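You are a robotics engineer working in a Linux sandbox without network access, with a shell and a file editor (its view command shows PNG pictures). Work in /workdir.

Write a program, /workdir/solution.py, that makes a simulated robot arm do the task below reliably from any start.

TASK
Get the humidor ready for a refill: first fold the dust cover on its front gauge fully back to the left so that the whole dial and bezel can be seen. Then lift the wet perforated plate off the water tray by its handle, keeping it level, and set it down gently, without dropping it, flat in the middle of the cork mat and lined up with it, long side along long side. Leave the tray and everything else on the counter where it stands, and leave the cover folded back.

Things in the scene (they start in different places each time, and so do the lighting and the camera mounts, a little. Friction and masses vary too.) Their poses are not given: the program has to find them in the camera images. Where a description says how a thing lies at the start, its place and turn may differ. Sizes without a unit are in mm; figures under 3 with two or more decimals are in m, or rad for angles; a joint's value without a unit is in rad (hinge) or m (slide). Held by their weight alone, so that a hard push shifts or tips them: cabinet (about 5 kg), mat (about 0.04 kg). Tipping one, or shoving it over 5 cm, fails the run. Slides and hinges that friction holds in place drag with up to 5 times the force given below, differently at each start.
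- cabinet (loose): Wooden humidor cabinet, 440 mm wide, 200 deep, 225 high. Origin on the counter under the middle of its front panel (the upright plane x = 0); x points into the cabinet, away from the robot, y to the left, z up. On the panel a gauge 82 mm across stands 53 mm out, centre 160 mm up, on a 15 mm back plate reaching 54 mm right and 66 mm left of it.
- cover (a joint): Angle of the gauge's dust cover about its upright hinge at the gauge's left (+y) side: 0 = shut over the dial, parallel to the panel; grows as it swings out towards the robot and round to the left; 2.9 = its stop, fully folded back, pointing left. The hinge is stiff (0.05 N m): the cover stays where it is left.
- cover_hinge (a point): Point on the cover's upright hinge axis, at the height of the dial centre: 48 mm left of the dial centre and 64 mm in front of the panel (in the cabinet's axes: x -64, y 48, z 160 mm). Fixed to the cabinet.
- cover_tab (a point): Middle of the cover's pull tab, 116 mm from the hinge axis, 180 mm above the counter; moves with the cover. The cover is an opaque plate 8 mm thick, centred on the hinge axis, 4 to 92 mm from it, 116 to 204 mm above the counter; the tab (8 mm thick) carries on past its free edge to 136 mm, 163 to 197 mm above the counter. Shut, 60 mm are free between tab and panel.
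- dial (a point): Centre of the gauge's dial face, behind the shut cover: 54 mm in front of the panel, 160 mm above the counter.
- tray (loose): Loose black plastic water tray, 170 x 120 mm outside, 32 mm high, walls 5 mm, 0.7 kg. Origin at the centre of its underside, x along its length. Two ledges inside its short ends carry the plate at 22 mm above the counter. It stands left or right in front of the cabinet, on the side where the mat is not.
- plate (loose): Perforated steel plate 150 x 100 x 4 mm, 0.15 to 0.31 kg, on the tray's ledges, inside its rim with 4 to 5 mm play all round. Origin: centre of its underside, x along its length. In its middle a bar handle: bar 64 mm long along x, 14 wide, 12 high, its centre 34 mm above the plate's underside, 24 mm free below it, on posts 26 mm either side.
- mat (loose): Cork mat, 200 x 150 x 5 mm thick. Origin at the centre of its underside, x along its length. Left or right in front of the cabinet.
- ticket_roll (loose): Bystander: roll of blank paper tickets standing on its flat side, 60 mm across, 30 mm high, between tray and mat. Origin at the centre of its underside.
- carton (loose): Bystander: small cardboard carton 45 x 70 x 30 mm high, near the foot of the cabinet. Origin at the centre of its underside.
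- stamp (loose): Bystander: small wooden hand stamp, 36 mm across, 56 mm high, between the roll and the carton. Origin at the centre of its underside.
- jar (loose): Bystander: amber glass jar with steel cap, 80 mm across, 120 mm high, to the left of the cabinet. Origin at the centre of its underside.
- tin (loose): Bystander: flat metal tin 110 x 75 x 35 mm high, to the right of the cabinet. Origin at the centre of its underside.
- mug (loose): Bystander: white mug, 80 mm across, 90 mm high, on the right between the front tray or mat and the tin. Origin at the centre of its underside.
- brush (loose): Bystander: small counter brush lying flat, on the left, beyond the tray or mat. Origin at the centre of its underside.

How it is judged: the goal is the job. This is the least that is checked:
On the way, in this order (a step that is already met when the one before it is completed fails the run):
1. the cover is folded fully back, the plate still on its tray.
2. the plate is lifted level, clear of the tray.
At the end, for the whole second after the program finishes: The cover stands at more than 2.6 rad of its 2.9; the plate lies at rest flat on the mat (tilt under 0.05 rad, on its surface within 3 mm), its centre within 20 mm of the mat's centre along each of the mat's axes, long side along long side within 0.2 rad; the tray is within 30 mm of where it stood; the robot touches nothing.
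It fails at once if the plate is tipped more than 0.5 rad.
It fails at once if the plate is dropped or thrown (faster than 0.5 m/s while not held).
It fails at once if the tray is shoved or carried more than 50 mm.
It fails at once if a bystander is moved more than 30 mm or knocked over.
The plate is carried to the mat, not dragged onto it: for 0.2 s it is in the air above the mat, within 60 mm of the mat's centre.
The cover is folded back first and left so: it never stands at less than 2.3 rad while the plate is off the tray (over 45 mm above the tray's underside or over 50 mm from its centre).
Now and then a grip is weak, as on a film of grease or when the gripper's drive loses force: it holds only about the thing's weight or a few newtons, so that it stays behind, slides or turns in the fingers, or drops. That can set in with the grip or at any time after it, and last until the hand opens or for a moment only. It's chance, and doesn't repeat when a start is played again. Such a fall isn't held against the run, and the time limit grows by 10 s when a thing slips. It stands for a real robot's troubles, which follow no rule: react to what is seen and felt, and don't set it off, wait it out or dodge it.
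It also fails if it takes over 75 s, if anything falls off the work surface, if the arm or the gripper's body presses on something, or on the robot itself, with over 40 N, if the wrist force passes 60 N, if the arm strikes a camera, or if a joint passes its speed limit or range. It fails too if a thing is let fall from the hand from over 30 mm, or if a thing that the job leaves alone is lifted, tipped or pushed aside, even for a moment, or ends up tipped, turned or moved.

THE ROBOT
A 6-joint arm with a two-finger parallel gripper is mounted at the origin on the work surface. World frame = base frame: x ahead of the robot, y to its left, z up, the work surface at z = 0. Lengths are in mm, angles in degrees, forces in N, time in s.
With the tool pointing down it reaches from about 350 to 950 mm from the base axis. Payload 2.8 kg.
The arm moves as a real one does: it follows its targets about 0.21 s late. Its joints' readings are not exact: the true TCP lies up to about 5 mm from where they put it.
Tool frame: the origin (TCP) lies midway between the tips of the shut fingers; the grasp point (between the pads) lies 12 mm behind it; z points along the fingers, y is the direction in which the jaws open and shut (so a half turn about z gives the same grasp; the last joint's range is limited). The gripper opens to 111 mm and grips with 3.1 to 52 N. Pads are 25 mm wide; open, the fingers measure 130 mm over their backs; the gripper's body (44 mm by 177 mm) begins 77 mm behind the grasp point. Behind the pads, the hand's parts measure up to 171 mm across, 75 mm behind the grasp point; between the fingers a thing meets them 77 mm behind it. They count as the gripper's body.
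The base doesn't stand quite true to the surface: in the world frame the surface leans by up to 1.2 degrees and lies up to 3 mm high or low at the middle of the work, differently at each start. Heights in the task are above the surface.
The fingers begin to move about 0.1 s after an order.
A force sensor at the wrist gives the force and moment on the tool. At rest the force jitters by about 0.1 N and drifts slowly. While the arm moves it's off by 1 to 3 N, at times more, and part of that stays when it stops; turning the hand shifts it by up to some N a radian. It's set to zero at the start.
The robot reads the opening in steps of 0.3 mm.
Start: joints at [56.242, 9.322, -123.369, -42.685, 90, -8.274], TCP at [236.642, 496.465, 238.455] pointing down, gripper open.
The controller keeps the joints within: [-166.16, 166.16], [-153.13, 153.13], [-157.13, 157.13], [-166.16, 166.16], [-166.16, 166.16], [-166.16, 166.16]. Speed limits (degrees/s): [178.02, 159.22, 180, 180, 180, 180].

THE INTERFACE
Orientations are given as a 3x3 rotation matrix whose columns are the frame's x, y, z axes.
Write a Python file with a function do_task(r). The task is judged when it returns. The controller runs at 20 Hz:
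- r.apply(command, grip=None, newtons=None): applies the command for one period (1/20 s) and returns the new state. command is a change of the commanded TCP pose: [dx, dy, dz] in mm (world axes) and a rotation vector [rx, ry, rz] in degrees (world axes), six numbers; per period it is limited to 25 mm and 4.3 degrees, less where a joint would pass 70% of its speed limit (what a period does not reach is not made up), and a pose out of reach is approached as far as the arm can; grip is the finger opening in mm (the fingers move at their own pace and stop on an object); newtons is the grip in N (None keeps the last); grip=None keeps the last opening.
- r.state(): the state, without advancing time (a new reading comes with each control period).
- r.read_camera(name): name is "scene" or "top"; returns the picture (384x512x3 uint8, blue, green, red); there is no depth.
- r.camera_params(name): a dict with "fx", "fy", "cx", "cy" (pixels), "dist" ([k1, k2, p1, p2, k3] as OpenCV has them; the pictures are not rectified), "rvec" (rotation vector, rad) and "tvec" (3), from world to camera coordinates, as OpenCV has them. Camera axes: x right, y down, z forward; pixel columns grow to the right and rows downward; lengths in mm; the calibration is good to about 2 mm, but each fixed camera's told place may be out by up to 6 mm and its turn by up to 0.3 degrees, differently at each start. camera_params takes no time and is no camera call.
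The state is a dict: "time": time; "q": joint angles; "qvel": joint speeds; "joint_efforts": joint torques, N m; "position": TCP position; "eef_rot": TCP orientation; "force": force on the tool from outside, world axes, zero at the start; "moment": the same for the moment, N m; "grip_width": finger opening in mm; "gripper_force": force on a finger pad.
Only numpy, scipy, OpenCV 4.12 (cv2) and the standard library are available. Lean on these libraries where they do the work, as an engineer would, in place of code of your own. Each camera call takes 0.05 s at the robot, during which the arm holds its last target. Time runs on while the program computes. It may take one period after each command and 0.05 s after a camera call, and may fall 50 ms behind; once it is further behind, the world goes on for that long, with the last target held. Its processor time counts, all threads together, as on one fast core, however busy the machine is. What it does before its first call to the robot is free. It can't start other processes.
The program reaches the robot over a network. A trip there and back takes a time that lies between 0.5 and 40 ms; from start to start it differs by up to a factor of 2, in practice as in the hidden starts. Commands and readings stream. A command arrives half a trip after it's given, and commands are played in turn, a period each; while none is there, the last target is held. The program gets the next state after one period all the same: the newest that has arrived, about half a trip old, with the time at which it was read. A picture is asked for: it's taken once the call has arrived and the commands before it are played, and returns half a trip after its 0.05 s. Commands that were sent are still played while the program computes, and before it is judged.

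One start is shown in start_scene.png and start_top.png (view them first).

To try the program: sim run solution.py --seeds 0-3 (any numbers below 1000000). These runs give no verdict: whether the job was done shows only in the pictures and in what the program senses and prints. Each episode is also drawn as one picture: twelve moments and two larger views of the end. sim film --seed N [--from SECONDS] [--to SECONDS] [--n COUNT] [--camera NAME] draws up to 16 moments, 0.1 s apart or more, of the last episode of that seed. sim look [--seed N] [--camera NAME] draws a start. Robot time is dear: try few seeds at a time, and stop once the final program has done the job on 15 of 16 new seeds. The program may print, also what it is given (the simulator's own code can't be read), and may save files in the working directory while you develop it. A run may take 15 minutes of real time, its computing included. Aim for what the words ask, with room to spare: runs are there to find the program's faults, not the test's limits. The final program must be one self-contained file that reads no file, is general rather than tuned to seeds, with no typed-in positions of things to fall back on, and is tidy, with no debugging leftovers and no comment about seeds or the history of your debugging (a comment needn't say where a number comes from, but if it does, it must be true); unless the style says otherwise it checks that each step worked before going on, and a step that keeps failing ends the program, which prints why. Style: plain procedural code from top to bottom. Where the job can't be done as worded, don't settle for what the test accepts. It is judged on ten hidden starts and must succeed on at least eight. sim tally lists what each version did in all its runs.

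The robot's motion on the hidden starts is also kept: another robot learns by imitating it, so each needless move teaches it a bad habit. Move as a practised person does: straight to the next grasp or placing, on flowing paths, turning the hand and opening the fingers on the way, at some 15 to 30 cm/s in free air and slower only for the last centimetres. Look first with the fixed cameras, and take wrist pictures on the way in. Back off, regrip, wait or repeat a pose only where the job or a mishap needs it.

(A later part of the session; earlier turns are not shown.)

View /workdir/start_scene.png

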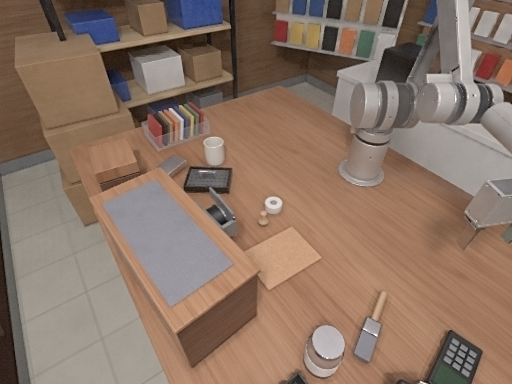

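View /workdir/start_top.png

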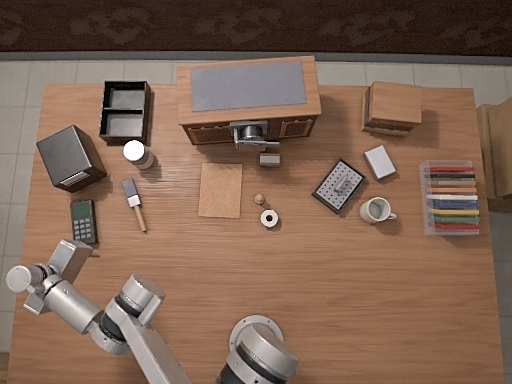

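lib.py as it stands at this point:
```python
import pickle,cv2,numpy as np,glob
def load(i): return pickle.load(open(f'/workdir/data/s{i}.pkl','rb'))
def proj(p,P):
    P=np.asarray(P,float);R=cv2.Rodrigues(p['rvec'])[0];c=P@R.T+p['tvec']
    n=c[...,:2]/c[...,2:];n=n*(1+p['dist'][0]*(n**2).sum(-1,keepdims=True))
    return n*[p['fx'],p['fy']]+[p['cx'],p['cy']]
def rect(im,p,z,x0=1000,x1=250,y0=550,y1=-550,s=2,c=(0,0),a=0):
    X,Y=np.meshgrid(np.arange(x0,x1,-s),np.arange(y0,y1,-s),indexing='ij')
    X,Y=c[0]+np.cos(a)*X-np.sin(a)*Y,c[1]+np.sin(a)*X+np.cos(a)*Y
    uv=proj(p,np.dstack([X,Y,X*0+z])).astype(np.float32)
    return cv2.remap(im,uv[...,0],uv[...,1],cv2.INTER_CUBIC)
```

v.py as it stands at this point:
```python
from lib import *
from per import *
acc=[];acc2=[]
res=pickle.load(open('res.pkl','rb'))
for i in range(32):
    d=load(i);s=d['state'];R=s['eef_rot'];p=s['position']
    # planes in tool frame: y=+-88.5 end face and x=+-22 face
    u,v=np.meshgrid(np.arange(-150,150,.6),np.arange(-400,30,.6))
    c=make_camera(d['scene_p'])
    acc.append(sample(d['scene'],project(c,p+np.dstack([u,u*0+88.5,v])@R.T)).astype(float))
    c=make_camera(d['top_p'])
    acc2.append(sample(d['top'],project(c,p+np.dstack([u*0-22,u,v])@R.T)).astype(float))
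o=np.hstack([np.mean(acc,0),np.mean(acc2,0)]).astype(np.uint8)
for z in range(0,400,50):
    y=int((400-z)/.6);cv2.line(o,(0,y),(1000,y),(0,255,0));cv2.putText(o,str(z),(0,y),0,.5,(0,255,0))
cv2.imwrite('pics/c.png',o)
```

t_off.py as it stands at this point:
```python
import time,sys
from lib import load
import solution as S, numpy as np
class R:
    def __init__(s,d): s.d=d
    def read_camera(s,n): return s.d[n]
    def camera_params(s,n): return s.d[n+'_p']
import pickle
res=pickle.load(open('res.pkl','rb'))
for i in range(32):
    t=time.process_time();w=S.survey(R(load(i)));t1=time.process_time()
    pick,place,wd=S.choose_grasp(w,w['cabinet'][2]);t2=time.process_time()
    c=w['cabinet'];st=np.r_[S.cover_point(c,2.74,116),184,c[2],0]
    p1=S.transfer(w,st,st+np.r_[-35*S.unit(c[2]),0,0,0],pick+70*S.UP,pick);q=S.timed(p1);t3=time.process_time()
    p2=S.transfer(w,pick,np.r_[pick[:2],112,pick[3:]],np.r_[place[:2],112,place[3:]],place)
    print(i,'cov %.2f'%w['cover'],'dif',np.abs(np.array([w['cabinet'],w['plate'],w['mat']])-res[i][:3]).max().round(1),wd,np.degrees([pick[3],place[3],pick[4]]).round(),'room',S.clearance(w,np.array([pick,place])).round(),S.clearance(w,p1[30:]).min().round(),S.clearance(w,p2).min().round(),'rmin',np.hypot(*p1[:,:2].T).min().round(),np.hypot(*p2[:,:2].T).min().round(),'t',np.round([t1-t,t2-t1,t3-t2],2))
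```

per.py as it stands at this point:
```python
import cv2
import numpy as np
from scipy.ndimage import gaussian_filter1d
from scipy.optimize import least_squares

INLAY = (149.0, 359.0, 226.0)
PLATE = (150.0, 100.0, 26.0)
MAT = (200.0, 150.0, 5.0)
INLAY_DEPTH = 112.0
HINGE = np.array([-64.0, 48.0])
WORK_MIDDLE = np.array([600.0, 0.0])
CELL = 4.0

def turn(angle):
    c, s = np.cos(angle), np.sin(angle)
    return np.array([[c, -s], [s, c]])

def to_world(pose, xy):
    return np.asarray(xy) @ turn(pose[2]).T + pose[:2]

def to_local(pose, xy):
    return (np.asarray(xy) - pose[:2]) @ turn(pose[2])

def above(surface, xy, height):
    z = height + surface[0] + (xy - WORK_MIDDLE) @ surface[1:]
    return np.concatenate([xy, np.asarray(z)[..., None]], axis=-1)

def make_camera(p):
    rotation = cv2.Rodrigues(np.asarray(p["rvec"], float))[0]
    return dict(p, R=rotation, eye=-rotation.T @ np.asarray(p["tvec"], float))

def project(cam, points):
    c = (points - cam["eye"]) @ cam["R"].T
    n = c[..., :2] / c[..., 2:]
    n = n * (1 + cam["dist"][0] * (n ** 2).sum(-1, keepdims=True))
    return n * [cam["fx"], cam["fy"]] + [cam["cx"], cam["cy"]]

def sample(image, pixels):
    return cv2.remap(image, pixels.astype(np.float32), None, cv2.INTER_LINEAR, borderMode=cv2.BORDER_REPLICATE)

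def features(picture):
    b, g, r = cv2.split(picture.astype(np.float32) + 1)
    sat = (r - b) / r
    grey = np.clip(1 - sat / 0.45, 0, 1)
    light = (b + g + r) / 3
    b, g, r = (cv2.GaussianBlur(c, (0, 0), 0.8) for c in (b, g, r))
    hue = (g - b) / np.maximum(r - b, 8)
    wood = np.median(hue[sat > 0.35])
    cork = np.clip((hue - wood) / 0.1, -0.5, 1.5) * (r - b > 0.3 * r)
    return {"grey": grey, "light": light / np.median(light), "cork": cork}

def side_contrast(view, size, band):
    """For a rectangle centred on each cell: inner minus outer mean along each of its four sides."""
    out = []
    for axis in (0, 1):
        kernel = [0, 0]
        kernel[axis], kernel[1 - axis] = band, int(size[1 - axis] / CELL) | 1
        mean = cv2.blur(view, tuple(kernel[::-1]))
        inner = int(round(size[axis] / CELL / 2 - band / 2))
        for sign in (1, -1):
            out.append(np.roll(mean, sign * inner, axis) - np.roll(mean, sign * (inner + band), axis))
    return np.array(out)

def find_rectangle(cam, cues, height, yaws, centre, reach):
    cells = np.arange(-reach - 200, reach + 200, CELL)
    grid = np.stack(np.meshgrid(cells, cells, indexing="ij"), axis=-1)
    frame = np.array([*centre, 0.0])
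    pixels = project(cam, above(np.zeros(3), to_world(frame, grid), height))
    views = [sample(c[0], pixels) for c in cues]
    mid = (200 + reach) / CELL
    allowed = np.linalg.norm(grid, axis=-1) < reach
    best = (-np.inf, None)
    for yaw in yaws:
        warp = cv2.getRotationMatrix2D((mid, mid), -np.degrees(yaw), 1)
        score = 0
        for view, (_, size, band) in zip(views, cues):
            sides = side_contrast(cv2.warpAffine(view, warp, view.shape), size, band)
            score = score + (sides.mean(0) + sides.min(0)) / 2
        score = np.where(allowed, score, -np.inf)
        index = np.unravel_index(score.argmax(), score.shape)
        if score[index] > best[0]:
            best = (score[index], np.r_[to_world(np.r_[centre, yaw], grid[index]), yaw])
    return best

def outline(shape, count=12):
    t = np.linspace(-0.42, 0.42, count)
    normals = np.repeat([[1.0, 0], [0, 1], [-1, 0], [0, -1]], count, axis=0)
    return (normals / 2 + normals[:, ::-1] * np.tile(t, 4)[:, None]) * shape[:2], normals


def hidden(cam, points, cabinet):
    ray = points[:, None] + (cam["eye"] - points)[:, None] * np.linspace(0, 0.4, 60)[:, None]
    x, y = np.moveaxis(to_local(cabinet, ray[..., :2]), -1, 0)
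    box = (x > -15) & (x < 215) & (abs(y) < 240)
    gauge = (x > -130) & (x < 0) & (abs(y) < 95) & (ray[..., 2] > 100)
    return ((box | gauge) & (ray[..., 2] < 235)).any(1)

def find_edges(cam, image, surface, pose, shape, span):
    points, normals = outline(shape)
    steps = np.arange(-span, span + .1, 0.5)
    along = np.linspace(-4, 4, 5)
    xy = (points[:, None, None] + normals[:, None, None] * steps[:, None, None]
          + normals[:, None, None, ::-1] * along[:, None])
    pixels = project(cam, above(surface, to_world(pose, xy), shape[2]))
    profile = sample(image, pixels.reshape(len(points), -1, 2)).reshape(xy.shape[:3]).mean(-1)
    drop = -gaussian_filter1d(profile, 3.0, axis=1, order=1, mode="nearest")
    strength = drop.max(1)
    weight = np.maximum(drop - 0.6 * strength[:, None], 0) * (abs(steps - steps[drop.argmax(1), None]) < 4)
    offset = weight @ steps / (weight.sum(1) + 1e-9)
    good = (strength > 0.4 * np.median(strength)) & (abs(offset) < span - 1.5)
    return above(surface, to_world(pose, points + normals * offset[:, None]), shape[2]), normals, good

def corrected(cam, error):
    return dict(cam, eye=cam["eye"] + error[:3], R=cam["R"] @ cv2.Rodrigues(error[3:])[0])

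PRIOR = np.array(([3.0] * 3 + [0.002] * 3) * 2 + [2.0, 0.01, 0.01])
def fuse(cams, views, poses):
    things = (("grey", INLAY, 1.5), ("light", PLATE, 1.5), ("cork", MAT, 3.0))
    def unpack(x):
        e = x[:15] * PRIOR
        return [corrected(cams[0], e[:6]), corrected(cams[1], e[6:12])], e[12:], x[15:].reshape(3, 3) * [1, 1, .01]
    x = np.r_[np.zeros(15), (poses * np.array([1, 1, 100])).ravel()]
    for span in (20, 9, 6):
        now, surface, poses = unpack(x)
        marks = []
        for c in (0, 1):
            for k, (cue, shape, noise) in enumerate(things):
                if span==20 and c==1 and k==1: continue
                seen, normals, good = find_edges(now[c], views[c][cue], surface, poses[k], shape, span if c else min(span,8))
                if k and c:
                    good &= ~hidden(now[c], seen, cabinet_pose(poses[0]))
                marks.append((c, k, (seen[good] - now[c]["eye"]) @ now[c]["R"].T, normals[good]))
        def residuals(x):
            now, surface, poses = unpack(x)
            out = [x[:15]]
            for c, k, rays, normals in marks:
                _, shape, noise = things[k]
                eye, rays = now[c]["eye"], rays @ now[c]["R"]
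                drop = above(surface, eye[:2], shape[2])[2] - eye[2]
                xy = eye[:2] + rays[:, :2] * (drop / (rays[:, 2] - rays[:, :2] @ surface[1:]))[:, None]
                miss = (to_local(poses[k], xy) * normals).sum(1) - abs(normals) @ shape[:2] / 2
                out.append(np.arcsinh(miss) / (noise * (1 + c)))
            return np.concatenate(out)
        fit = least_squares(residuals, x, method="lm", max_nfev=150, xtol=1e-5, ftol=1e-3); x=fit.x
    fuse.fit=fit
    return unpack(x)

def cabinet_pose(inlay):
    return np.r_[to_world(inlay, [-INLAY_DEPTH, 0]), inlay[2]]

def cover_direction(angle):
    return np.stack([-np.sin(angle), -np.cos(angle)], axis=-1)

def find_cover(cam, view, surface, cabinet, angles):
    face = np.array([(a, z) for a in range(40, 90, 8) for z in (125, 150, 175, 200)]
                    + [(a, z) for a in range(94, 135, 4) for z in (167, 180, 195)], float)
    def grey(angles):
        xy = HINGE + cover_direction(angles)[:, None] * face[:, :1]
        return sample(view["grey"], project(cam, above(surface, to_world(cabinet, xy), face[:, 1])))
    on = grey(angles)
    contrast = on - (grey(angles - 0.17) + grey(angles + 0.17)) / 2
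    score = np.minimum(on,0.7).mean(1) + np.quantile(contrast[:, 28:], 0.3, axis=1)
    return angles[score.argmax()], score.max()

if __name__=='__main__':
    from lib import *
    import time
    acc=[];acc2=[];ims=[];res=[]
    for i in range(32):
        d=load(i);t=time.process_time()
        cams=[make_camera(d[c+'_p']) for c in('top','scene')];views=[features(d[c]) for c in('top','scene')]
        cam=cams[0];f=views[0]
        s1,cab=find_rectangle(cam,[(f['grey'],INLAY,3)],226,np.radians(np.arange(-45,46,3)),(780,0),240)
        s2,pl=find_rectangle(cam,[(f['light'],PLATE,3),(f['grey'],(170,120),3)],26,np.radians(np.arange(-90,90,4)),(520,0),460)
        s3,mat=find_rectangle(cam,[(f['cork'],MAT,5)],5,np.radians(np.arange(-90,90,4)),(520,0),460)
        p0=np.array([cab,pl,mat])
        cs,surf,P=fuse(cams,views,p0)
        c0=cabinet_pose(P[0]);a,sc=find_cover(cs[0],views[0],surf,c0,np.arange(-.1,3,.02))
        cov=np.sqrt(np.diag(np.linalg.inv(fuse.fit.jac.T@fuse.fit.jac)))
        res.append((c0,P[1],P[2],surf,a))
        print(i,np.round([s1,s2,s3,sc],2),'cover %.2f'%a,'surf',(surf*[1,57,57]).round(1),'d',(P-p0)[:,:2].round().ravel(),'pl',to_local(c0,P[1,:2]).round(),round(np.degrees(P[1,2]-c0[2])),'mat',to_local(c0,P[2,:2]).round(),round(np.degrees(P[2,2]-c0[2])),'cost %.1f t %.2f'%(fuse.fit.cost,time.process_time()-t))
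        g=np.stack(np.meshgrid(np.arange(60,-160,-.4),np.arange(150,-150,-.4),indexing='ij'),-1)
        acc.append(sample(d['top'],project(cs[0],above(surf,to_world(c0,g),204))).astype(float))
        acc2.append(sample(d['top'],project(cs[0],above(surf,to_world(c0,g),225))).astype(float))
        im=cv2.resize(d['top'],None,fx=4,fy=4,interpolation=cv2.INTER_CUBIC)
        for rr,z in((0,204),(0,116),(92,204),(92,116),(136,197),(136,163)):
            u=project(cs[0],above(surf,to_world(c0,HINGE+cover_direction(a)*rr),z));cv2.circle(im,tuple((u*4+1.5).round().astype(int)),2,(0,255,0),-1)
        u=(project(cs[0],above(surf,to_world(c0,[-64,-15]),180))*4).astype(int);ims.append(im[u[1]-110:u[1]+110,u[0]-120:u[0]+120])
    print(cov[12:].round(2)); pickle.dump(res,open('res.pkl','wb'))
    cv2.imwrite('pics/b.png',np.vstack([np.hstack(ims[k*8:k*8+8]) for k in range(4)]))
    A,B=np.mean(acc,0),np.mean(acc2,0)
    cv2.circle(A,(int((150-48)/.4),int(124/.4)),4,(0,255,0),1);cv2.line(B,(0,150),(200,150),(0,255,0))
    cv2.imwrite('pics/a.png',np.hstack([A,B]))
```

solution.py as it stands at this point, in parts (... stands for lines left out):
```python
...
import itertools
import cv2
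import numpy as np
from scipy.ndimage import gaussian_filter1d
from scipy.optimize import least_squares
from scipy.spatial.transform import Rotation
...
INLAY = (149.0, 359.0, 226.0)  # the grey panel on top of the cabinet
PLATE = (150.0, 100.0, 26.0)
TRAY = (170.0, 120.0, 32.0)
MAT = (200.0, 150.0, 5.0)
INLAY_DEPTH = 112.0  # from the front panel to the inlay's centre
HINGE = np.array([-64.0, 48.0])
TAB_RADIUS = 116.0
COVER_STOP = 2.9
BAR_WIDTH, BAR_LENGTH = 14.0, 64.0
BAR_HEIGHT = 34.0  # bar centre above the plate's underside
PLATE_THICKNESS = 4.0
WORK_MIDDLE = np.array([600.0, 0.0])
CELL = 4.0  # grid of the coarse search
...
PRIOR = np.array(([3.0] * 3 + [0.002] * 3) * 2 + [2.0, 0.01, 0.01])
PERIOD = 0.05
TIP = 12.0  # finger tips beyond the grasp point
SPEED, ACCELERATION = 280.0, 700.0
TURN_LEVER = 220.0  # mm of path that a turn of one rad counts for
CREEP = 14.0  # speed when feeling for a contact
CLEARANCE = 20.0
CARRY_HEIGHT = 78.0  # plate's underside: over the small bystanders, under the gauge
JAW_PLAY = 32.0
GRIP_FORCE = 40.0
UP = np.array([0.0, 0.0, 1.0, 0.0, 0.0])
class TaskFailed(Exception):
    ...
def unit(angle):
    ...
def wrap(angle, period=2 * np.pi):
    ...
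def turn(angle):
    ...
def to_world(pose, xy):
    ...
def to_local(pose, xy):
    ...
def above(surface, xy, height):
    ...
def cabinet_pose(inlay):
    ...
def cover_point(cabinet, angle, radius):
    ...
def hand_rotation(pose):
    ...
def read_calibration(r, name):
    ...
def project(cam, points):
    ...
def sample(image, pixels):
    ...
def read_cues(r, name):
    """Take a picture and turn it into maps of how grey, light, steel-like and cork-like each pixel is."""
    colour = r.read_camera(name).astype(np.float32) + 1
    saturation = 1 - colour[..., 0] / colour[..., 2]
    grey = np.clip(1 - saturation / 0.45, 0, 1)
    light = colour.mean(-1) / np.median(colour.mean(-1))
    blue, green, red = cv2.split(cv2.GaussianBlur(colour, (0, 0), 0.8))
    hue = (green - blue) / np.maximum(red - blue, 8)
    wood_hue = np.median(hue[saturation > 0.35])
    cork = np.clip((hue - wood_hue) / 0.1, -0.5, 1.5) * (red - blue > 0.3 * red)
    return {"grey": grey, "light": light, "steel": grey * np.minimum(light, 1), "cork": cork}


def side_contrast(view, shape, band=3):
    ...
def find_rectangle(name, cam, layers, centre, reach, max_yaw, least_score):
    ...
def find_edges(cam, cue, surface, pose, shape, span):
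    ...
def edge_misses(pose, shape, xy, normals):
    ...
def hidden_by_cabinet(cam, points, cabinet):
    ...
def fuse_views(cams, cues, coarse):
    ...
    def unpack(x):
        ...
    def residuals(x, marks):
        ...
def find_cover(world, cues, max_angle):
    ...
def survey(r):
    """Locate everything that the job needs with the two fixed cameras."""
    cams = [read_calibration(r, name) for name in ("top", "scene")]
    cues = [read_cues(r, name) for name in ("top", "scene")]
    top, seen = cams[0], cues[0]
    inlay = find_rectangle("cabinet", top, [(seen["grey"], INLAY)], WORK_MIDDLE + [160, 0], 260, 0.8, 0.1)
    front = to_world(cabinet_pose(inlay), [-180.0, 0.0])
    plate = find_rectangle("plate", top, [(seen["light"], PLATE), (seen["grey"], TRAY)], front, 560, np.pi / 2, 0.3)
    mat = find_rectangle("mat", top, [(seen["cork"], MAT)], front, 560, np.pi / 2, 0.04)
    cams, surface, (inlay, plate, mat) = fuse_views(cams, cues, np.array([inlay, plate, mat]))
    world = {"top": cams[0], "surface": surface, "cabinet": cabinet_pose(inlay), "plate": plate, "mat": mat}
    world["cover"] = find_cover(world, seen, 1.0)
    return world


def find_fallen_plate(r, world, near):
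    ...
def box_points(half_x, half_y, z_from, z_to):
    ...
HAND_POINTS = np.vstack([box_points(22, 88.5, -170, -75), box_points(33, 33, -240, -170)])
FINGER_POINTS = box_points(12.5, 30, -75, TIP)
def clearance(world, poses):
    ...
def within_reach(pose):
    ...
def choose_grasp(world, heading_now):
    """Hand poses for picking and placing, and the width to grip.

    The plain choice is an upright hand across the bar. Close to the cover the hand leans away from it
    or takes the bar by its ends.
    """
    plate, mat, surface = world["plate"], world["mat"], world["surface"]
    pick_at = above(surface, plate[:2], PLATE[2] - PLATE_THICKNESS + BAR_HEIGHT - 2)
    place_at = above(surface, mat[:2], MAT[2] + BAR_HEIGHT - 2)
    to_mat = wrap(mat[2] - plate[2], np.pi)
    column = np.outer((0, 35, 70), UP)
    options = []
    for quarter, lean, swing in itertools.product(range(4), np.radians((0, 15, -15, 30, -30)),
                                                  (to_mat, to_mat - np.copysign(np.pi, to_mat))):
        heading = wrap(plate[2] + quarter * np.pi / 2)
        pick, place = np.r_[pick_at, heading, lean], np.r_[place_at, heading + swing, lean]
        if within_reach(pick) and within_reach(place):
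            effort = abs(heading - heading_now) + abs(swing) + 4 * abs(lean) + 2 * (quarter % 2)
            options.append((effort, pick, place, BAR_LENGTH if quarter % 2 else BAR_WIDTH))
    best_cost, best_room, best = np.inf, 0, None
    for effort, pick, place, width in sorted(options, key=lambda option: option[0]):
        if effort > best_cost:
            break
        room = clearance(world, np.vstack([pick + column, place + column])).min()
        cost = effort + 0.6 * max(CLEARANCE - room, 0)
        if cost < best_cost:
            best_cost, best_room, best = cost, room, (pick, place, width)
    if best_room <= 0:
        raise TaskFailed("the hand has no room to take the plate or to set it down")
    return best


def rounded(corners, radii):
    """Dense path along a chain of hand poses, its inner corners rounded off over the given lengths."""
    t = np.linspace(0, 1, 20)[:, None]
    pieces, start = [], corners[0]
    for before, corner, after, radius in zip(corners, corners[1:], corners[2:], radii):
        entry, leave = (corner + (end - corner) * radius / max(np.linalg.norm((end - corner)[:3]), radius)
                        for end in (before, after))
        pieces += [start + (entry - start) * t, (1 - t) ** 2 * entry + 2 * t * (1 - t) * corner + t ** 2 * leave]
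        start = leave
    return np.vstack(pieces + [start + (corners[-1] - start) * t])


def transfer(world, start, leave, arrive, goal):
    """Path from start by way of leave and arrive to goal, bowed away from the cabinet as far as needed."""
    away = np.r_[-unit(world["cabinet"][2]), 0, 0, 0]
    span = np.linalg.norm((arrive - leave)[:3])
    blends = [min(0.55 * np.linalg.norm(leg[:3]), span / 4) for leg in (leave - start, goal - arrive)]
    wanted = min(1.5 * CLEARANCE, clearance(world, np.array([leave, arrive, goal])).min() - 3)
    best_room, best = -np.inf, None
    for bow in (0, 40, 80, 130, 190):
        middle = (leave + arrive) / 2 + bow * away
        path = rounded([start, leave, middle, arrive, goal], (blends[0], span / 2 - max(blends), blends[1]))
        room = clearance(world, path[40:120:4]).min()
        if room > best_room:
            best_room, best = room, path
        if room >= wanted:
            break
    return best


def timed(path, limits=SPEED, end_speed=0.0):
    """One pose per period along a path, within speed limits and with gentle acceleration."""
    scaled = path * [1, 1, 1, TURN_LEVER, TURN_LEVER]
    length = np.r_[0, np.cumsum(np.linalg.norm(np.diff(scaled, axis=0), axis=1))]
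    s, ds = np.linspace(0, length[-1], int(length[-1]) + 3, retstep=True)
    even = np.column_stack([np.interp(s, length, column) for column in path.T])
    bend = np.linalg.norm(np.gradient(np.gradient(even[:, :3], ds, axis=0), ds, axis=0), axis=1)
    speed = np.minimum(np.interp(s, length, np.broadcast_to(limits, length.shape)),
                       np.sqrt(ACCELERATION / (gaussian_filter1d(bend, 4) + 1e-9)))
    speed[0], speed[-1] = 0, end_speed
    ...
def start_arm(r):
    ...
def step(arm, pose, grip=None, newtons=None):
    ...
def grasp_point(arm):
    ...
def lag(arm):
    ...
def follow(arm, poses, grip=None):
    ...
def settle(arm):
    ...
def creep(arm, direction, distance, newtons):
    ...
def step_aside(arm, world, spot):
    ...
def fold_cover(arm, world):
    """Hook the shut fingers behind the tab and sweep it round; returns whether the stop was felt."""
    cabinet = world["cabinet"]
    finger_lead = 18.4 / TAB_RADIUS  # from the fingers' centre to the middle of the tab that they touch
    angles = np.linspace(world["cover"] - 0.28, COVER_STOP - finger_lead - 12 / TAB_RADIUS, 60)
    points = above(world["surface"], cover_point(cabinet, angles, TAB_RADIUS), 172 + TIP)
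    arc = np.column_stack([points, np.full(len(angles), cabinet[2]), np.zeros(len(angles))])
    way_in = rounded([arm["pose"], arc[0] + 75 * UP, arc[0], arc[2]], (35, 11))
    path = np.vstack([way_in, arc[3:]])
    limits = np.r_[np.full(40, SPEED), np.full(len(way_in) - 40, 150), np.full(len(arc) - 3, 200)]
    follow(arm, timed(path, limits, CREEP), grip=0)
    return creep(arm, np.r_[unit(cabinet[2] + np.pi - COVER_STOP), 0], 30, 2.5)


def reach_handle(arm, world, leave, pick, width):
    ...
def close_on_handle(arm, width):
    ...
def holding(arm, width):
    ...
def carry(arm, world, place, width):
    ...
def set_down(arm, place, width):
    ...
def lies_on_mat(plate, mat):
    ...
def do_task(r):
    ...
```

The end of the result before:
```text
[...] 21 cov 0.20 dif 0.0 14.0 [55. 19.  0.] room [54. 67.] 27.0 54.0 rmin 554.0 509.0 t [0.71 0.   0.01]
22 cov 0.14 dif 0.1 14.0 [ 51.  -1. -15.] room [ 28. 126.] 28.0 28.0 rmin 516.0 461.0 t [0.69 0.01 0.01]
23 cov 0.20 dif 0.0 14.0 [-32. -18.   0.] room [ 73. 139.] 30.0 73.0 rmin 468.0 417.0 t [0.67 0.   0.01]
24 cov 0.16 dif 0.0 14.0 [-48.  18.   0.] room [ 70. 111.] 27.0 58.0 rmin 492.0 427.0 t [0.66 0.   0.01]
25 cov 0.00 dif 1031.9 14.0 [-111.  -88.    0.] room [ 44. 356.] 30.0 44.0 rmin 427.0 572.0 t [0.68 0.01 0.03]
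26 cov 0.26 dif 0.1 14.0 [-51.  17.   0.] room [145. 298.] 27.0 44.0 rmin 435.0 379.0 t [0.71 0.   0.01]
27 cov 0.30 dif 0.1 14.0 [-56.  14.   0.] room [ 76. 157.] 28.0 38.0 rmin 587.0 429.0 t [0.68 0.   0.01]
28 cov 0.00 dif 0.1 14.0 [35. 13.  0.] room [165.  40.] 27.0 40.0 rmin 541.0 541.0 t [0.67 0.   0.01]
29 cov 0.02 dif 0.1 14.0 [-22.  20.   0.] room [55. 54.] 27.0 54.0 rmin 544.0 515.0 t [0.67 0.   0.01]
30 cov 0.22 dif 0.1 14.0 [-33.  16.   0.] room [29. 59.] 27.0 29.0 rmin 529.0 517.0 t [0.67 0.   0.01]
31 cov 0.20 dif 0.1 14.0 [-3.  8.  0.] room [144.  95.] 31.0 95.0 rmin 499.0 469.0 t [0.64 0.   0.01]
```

```bash
cd /workdir; cat > v.py <<'E'
from lib import *
import solution as S
class R:
    def __init__(s,d): s.d=d
    def read_camera(s,n): return s.d[n]
    def camera_params(s,n): return s.d[n+'_p']
ims=[]
for i in range(12,32):
    d=load(i);w=S.survey(R(d));im=cv2.resize(d['top'],None,fx=1.25,fy=1.25,interpolation=cv2.INTER_CUBIC)
    for k,sh in(('plate',S.PLATE),('mat',S.MAT)):
        q=np.array([[1,1],[1,-1],[-1,-1],[-1,1]])*np.array(sh[:2])/2
        for u in S.project(w['top'],S.above(w['surface'],S.to_world(w[k],q),sh[2])): cv2.circle(im,tuple((u*1.25).round().astype(int)),2,(0,255,0),-1)
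    im=im[70:370,90:560].copy();cv2.putText(im,str(i),(5,20),0,.7,(0,255,255),2);ims.append(im)
cv2.imwrite('pics/a.png',np.vstack([np.hstack(ims[k*4:k*4+4]) for k in range(5)]))
d=load(25);c=S.read_cues(R(d),'top')
cv2.imwrite('pics/b.png',cv2.resize(np.hstack([d['top'],cv2.cvtColor(np.clip(c['cork']*200+100,0,255).astype(np.uint8),8)]),None,fx=1.8,fy=1.8))
E
python3 v.py
```

View /workdir/pics/a.png

View /workdir/pics/b.png

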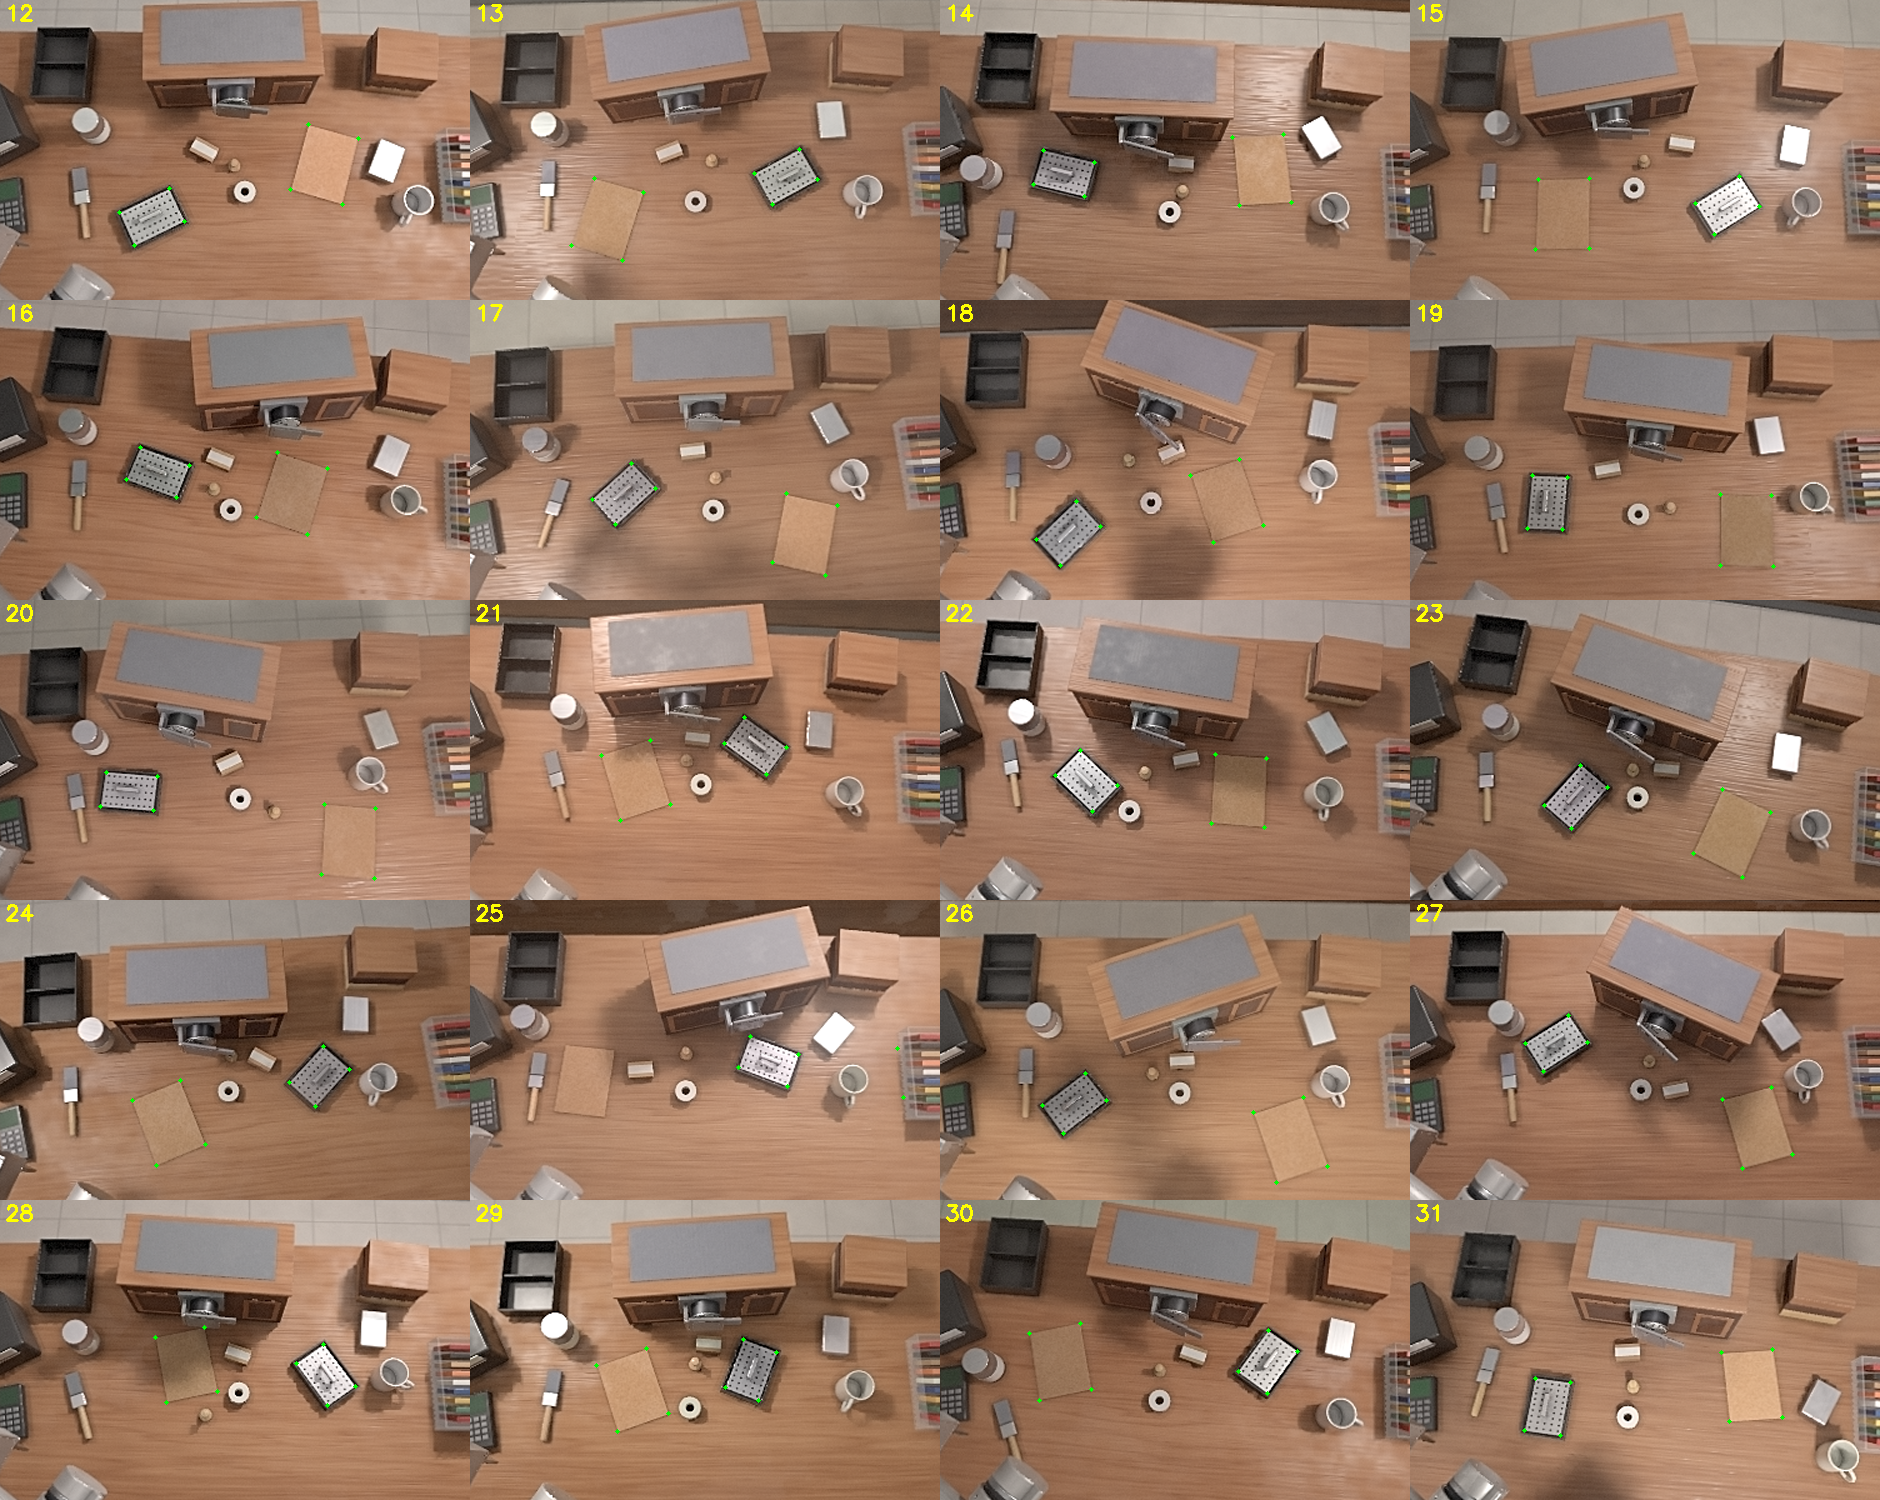

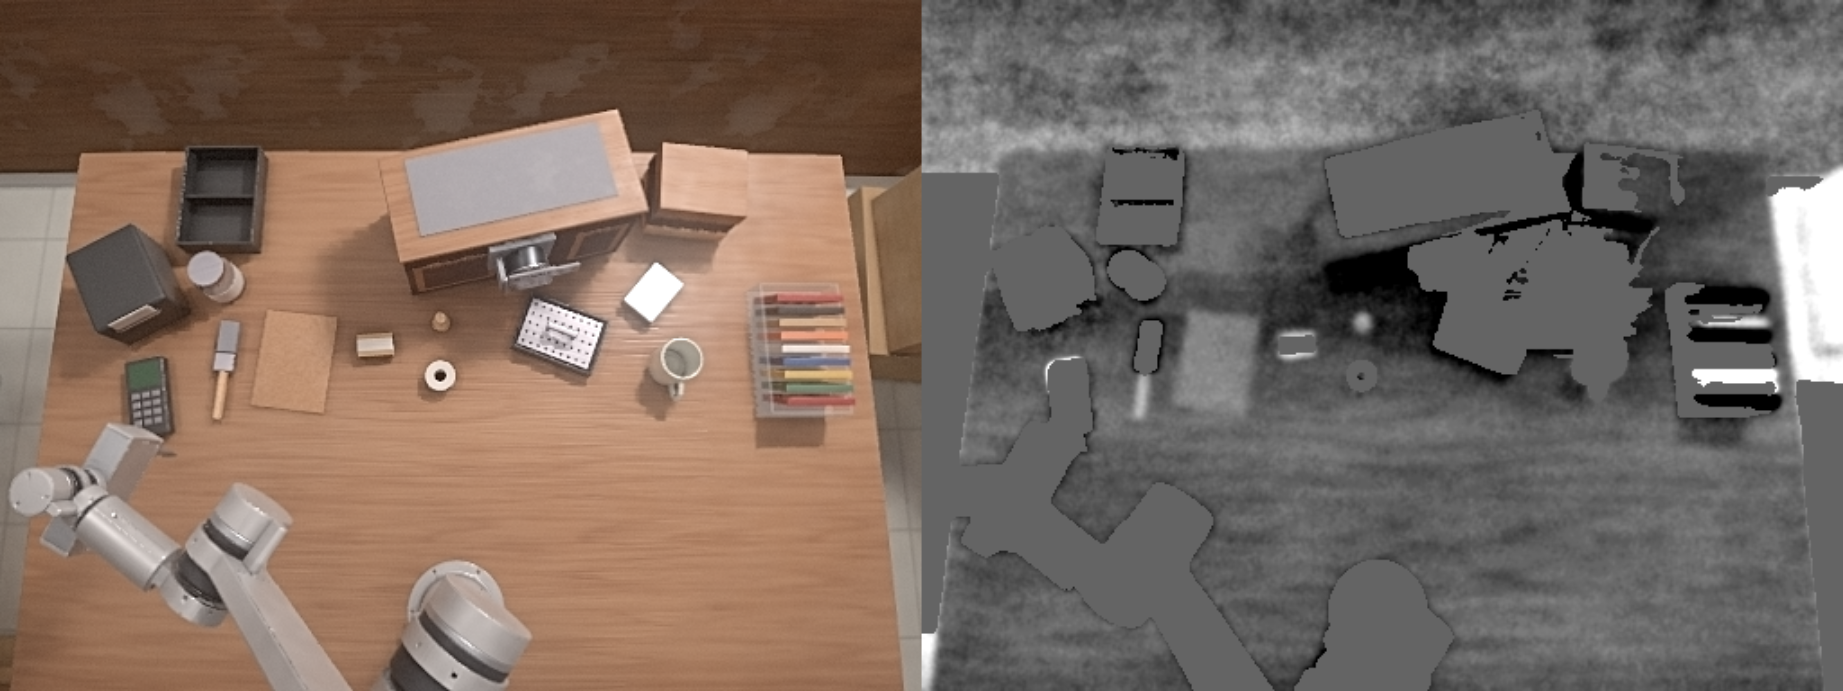

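```bash
cd /workdir; python3 - <<'E'
s=open('solution.py').read()
def rep(a,b):
    global s
    assert s.count(a)==1,a
    s=s.replace(a,b)
rep('(red - blue > 0.3 * red)','(red - blue > 0.22 * red)')
rep('''    front = to_world(cabinet_pose(inlay), [-180.0, 0.0])
    plate = find_rectangle("plate", top, [(seen["light"], PLATE), (seen["grey"], TRAY)], front, 560, np.pi / 2, 0.3)
    mat = find_rectangle("mat", top, [(seen["cork"], MAT)], front, 560, np.pi / 2, 0.04)
''','''    front = WORK_MIDDLE - [130, 0]
    plate = find_rectangle("plate", top, [(seen["light"], PLATE), (seen["grey"], TRAY)], front, 460, np.pi / 2, 0.3)
    other_side = front - [0, np.copysign(250, plate[1])]
    mat = find_rectangle("mat", top, [(seen["cork"], MAT)], other_side, 230, np.pi / 2, 0.04)
''')
a=s.index('def rounded');b=s.index('def timed')
s=s[:a]+'''def rounded(corners, radii):
    """Dense path along a chain of hand poses, its inner corners rounded off over at most the given lengths."""
    t = np.linspace(0, 1, 20)[:, None]
    pieces, start = [], corners[0]
    for before, corner, after, radius in zip(corners, corners[1:], corners[2:], radii):
        entry, leave = (corner + (end - corner) * radius / max(np.linalg.norm((end - corner)[:3]), 2 * radius)
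                        for end in (before, after))
        pieces += [start + (entry - start) * t, (1 - t) ** 2 * entry + 2 * t * (1 - t) * corner + t ** 2 * leave]
        start = leave
    return np.vstack(pieces + [start + (corners[-1] - start) * t])


def transfer(world, start, leave, arrive, goal):
    """Shortest path from start by way of leave and arrive to goal that bows out far enough from the cabinet."""
    away = np.r_[-unit(world["cabinet"][2]), 0, 0, 0]
    routes = []
    for share, first, second in itertools.product((0.3, 0.04), *[(0, 50, 100, 160)] * 2):
        inward = share * (arrive - leave)
        bows = [leave + (inward + first * away if first else 0.3 * (arrive - leave)),
                arrive - (inward - second * away if second else 0.3 * (arrive - leave))]
        if share == 0.3 or first or second:
            routes.append(np.array([start, leave, *bows, arrive, goal]))
    wanted = min(1.4 * CLEARANCE, clearance(world, np.array([leave, arrive, goal])).min() - 3)
    best_room, best = -np.inf, None
    for route in sorted(routes, key=lambda route: np.linalg.norm(np.diff(route[:, :3], axis=0), axis=1).sum()):
        path = rounded(route, (35, 300, 300, 35))
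        room = clearance(world, path[36:150:5]).min()
        if room > best_room:
            best_room, best = room, path
        if room >= wanted:
            break
    return best


'''+s[b:]
rep('rounded([arm["pose"], arc[0] + 75 * UP, arc[0], arc[2]], (35, 11))','rounded([arm["pose"], arc[0] + 75 * UP, arc[0], arc[4]], (35, 11))')
rep('''arc[3:]])''','arc[5:]])')
rep('len(arc) - 3','len(arc) - 5')
rep('effort = abs(heading - heading_now) + abs(swing)','effort = abs(heading - heading_now) + 0.2 * abs(place[3]) + abs(swing)')
open('solution.py','w').write(s)
E
python3 t_off.py | cut -d' ' -f1,4-
cat > v.py <<'E'
from lib import *
import solution as S,inspect
class R:
    def __init__(s,d): s.d=d
    def read_camera(s,n): return s.d[n]
    def camera_params(s,n): return s.d[n+'_p']
res=pickle.load(open('res.pkl','rb'))
for i in range(32):
    d=load(i);r=R(d);c=S.read_cues(r,'top');cam=S.read_calibration(r,'top');mat=res[i][2]
    cen=np.array([470,-np.copysign(250,res[i][1][1])]);half=430
    cells=np.arange(-half,half,4.);g=np.stack(np.meshgrid(cells,cells,indexing='ij'),-1)
    px=S.project(cam,S.above(np.zeros(3),g+cen,5));V=[S.sample(x,px) for x in (c['cork'],np.log(c['light']),c['grey'])]
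    out=np.full((2,2),-9.)
    for yaw in np.arange(-1.57,1.57,.052):
        W=cv2.getRotationMatrix2D((half/4,half/4),-np.degrees(yaw),1)
        sc=[S.side_contrast(cv2.warpAffine(v,W,v.shape),S.MAT,b) for v,b in zip(V,(3,2,2))]
        near=(np.linalg.norm(S.to_world(np.r_[cen,yaw],g)-mat[:2],axis=-1)<40)
        ok=np.linalg.norm(g,axis=-1)<230
        for k,x in enumerate((sc[0],sc[0]+np.minimum(abs(sc[1]),.15))):
            x=(x.mean(0)+x.min(0))/2
            out[k]=np.maximum(out[k],[x[near].max(),x[ok&~near].max()])
    print(i,out.round(2).tolist())
E
python3 v.py
```

```text
0 dif 0.1 14.0 [-63.  14.   0.] room [ 63. 194.] 24.0 45.0 rmin 495.0 431.0 t [0.49 0.   0.09]
1 dif 0.1 14.0 [75. -7.  0.] room [ 92. 132.] 34.0 31.0 rmin 477.0 409.0 t [0.53 0.   0.02]
2 dif 0.0 14.0 [-49.  -2.   0.] room [ 60. 124.] 31.0 50.0 rmin 546.0 515.0 t [0.48 0.   0.01]
3 dif 0.2 14.0 [ 4. -2.  0.] room [184. 111.] 31.0 33.0 rmin 408.0 368.0 t [0.46 0.   0.01]
4 dif 0.5 14.0 [-23.  -3.   0.] room [174. 129.] 30.0 67.0 rmin 515.0 453.0 t [0.5  0.   0.01]
5 dif 0.1 14.0 [68. -3.  0.] room [108. 104.] 29.0 85.0 rmin 479.0 427.0 t [0.48 0.   0.01]
6 dif 0.0 64.0 [-5. 70.  0.] room [34. 85.] 29.0 34.0 rmin 555.0 541.0 t [0.51 0.01 0.01]
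7 dif 0.1 14.0 [ 38. -10.   0.] room [139.  94.] 36.0 89.0 rmin 472.0 419.0 t [0.49 0.   0.01]
8 dif 0.1 14.0 [  7. -13.   0.] room [73. 37.] 27.0 37.0 rmin 469.0 463.0 t [0.49 0.   0.01]
9 dif 0.0 14.0 [ 55. -20.   0.] room [143. 105.] 35.0 105.0 rmin 468.0 435.0 t [0.49 0.   0.01]
10 dif 0.0 14.0 [-56.   3.   0.] room [148. 112.] 29.0 48.0 rmin 454.0 423.0 t [0.51 0.   0.01]
11 dif 0.1 14.0 [-89.   6.   0.] room [ 94. 183.] 31.0 27.0 rmin 503.0 433.0 t [0.48 0.   0.09]
12 dif 0.1 14.0 [-63. -16.   0.] room [145. 127.] 34.0 101.0 rmin 435.0 425.0 t [0.52 0.   0.01]
13 dif 0.1 14.0 [-63. -17.   0.] room [150. 165.] 29.0 94.0 rmin 507.0 427.0 t [0.49 0.   0.01]
14 dif 0.0 14.0 [79.  6. 15.] room [21. 27.] 19.0 11.0 rmin 483.0 425.0 t [0.5  0.01 0.12]
15 dif 0.0 14.0 [-58.   2.   0.] room [201. 100.] 30.0 92.0 rmin 472.0 423.0 t [0.5  0.   0.01]
16 dif 0.0 14.0 [ 75. -14.   0.] room [81. 77.] 28.0 47.0 rmin 488.0 427.0 t [0.56 0.   0.02]
17 dif 0.1 14.0 [-51. -18.   0.] room [ 94. 293.] 30.0 66.0 rmin 518.0 392.0 t [0.69 0.   0.01]
18 dif 0.0 14.0 [-46.  17.   0.] room [246. 111.] 37.0 111.0 rmin 438.0 386.0 t [0.55 0.   0.01]
19 dif 0.0 14.0 [-4. -3.  0.] room [ 82. 182.] 30.0 81.0 rmin 513.0 407.0 t [0.55 0.   0.01]
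20 dif 0.1 14.0 [-98.  -8.   0.] room [ 28. 298.] 28.0 28.0 rmin 547.0 392.0 t [0.59 0.   0.03]
21 dif 0.1 14.0 [55. 19.  0.] room [54. 67.] 28.0 54.0 rmin 554.0 509.0 t [0.57 0.   0.01]
22 dif 0.0 14.0 [ 51.  -1. -15.] room [ 28. 126.] 28.0 28.0 rmin 516.0 461.0 t [0.68 0.01 0.01]
23 dif 0.0 14.0 [-32. -18.   0.] room [ 73. 139.] 30.0 73.0 rmin 468.0 417.0 t [0.71 0.   0.01]
24 dif 0.0 14.0 [-48.  18.   0.] room [ 70. 111.] 27.0 58.0 rmin 492.0 427.0 t [0.69 0.   0.01]
25 dif 0.4 14.0 [69. -7.  0.] room [ 44. 189.] 28.0 36.0 rmin 471.0 428.0 t [0.55 0.   0.01]
26 dif 0.1 14.0 [-51.  17.   0.] room [145. 298.] 31.0 44.0 rmin 420.0 379.0 t [0.57 0.   0.02]
27 dif 0.1 14.0 [-56.  14.   0.] room [ 76. 157.] 28.0 56.0 rmin 587.0 441.0 t [0.57 0.   0.01]
28 dif 0.0 14.0 [35. 13.  0.] room [165.  40.] 28.0 40.0 rmin 541.0 541.0 t [0.69 0.   0.01]
29 dif 0.1 14.0 [-22.  20.   0.] room [55. 54.] 28.0 54.0 rmin 544.0 516.0 t [0.54 0.   0.01]
30 dif 0.1 14.0 [-33.  16.   0.] room [29. 59.] 26.0 29.0 rmin 525.0 508.0 t [0.56 0.   0.02]
31 dif 0.0 14.0 [-3.  8.  0.] room [144.  95.] 33.0 95.0 rmin 499.0 469.0 t [0.6  0.   0.01]
0 [[0.32, 0.08], [0.37, 0.12]]
1 [[0.45, 0.12], [0.58, 0.17]]
2 [[0.15, 0.05], [0.3, 0.1]]
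3 [[0.12, 0.07], [0.21, 0.15]]
4 [[0.33, 0.08], [0.38, 0.15]]
5 [[0.35, 0.11], [0.49, 0.2]]
6 [[0.3, 0.09], [0.37, 0.12]]
7 [[0.38, 0.11], [0.51, 0.19]]
8 [[0.46, 0.13], [0.6, 0.18]]
9 [[0.32, 0.08], [0.46, 0.11]]
10 [[0.54, 0.13], [0.68, 0.15]]
11 [[0.26, 0.07], [0.33, 0.13]]
12 [[0.14, 0.05], [0.28, 0.12]]
13 [[0.41, 0.11], [0.48, 0.15]]
14 [[0.45, 0.1], [0.53, 0.15]]
15 [[0.23, 0.08], [0.34, 0.12]]
16 [[0.26, 0.07], [0.35, 0.1]]
17 [[0.17, 0.05], [0.32, 0.1]]
18 [[0.14, 0.05], [0.21, 0.07]]
19 [[0.5, 0.13], [0.53, 0.15]]
20 [[0.25, 0.07], [0.3, 0.14]]
21 [[0.25, 0.07], [0.32, 0.11]]
22 [[0.52, 0.13], [0.63, 0.16]]
23 [[0.56, 0.14], [0.69, 0.18]]
24 [[0.29, 0.07], [0.39, 0.16]]
25 [[0.1, 0.06], [0.21, 0.15]]
26 [[0.15, 0.04], [0.22, 0.12]]
27 [[0.5, 0.13], [0.65, 0.17]]
28 [[0.42, 0.13], [0.55, 0.18]]
29 [[0.17, 0.06], [0.28, 0.13]]
30 [[0.3, 0.08], [0.43, 0.11]]
31 [[0.37, 0.1], [0.49, 0.14]]
```

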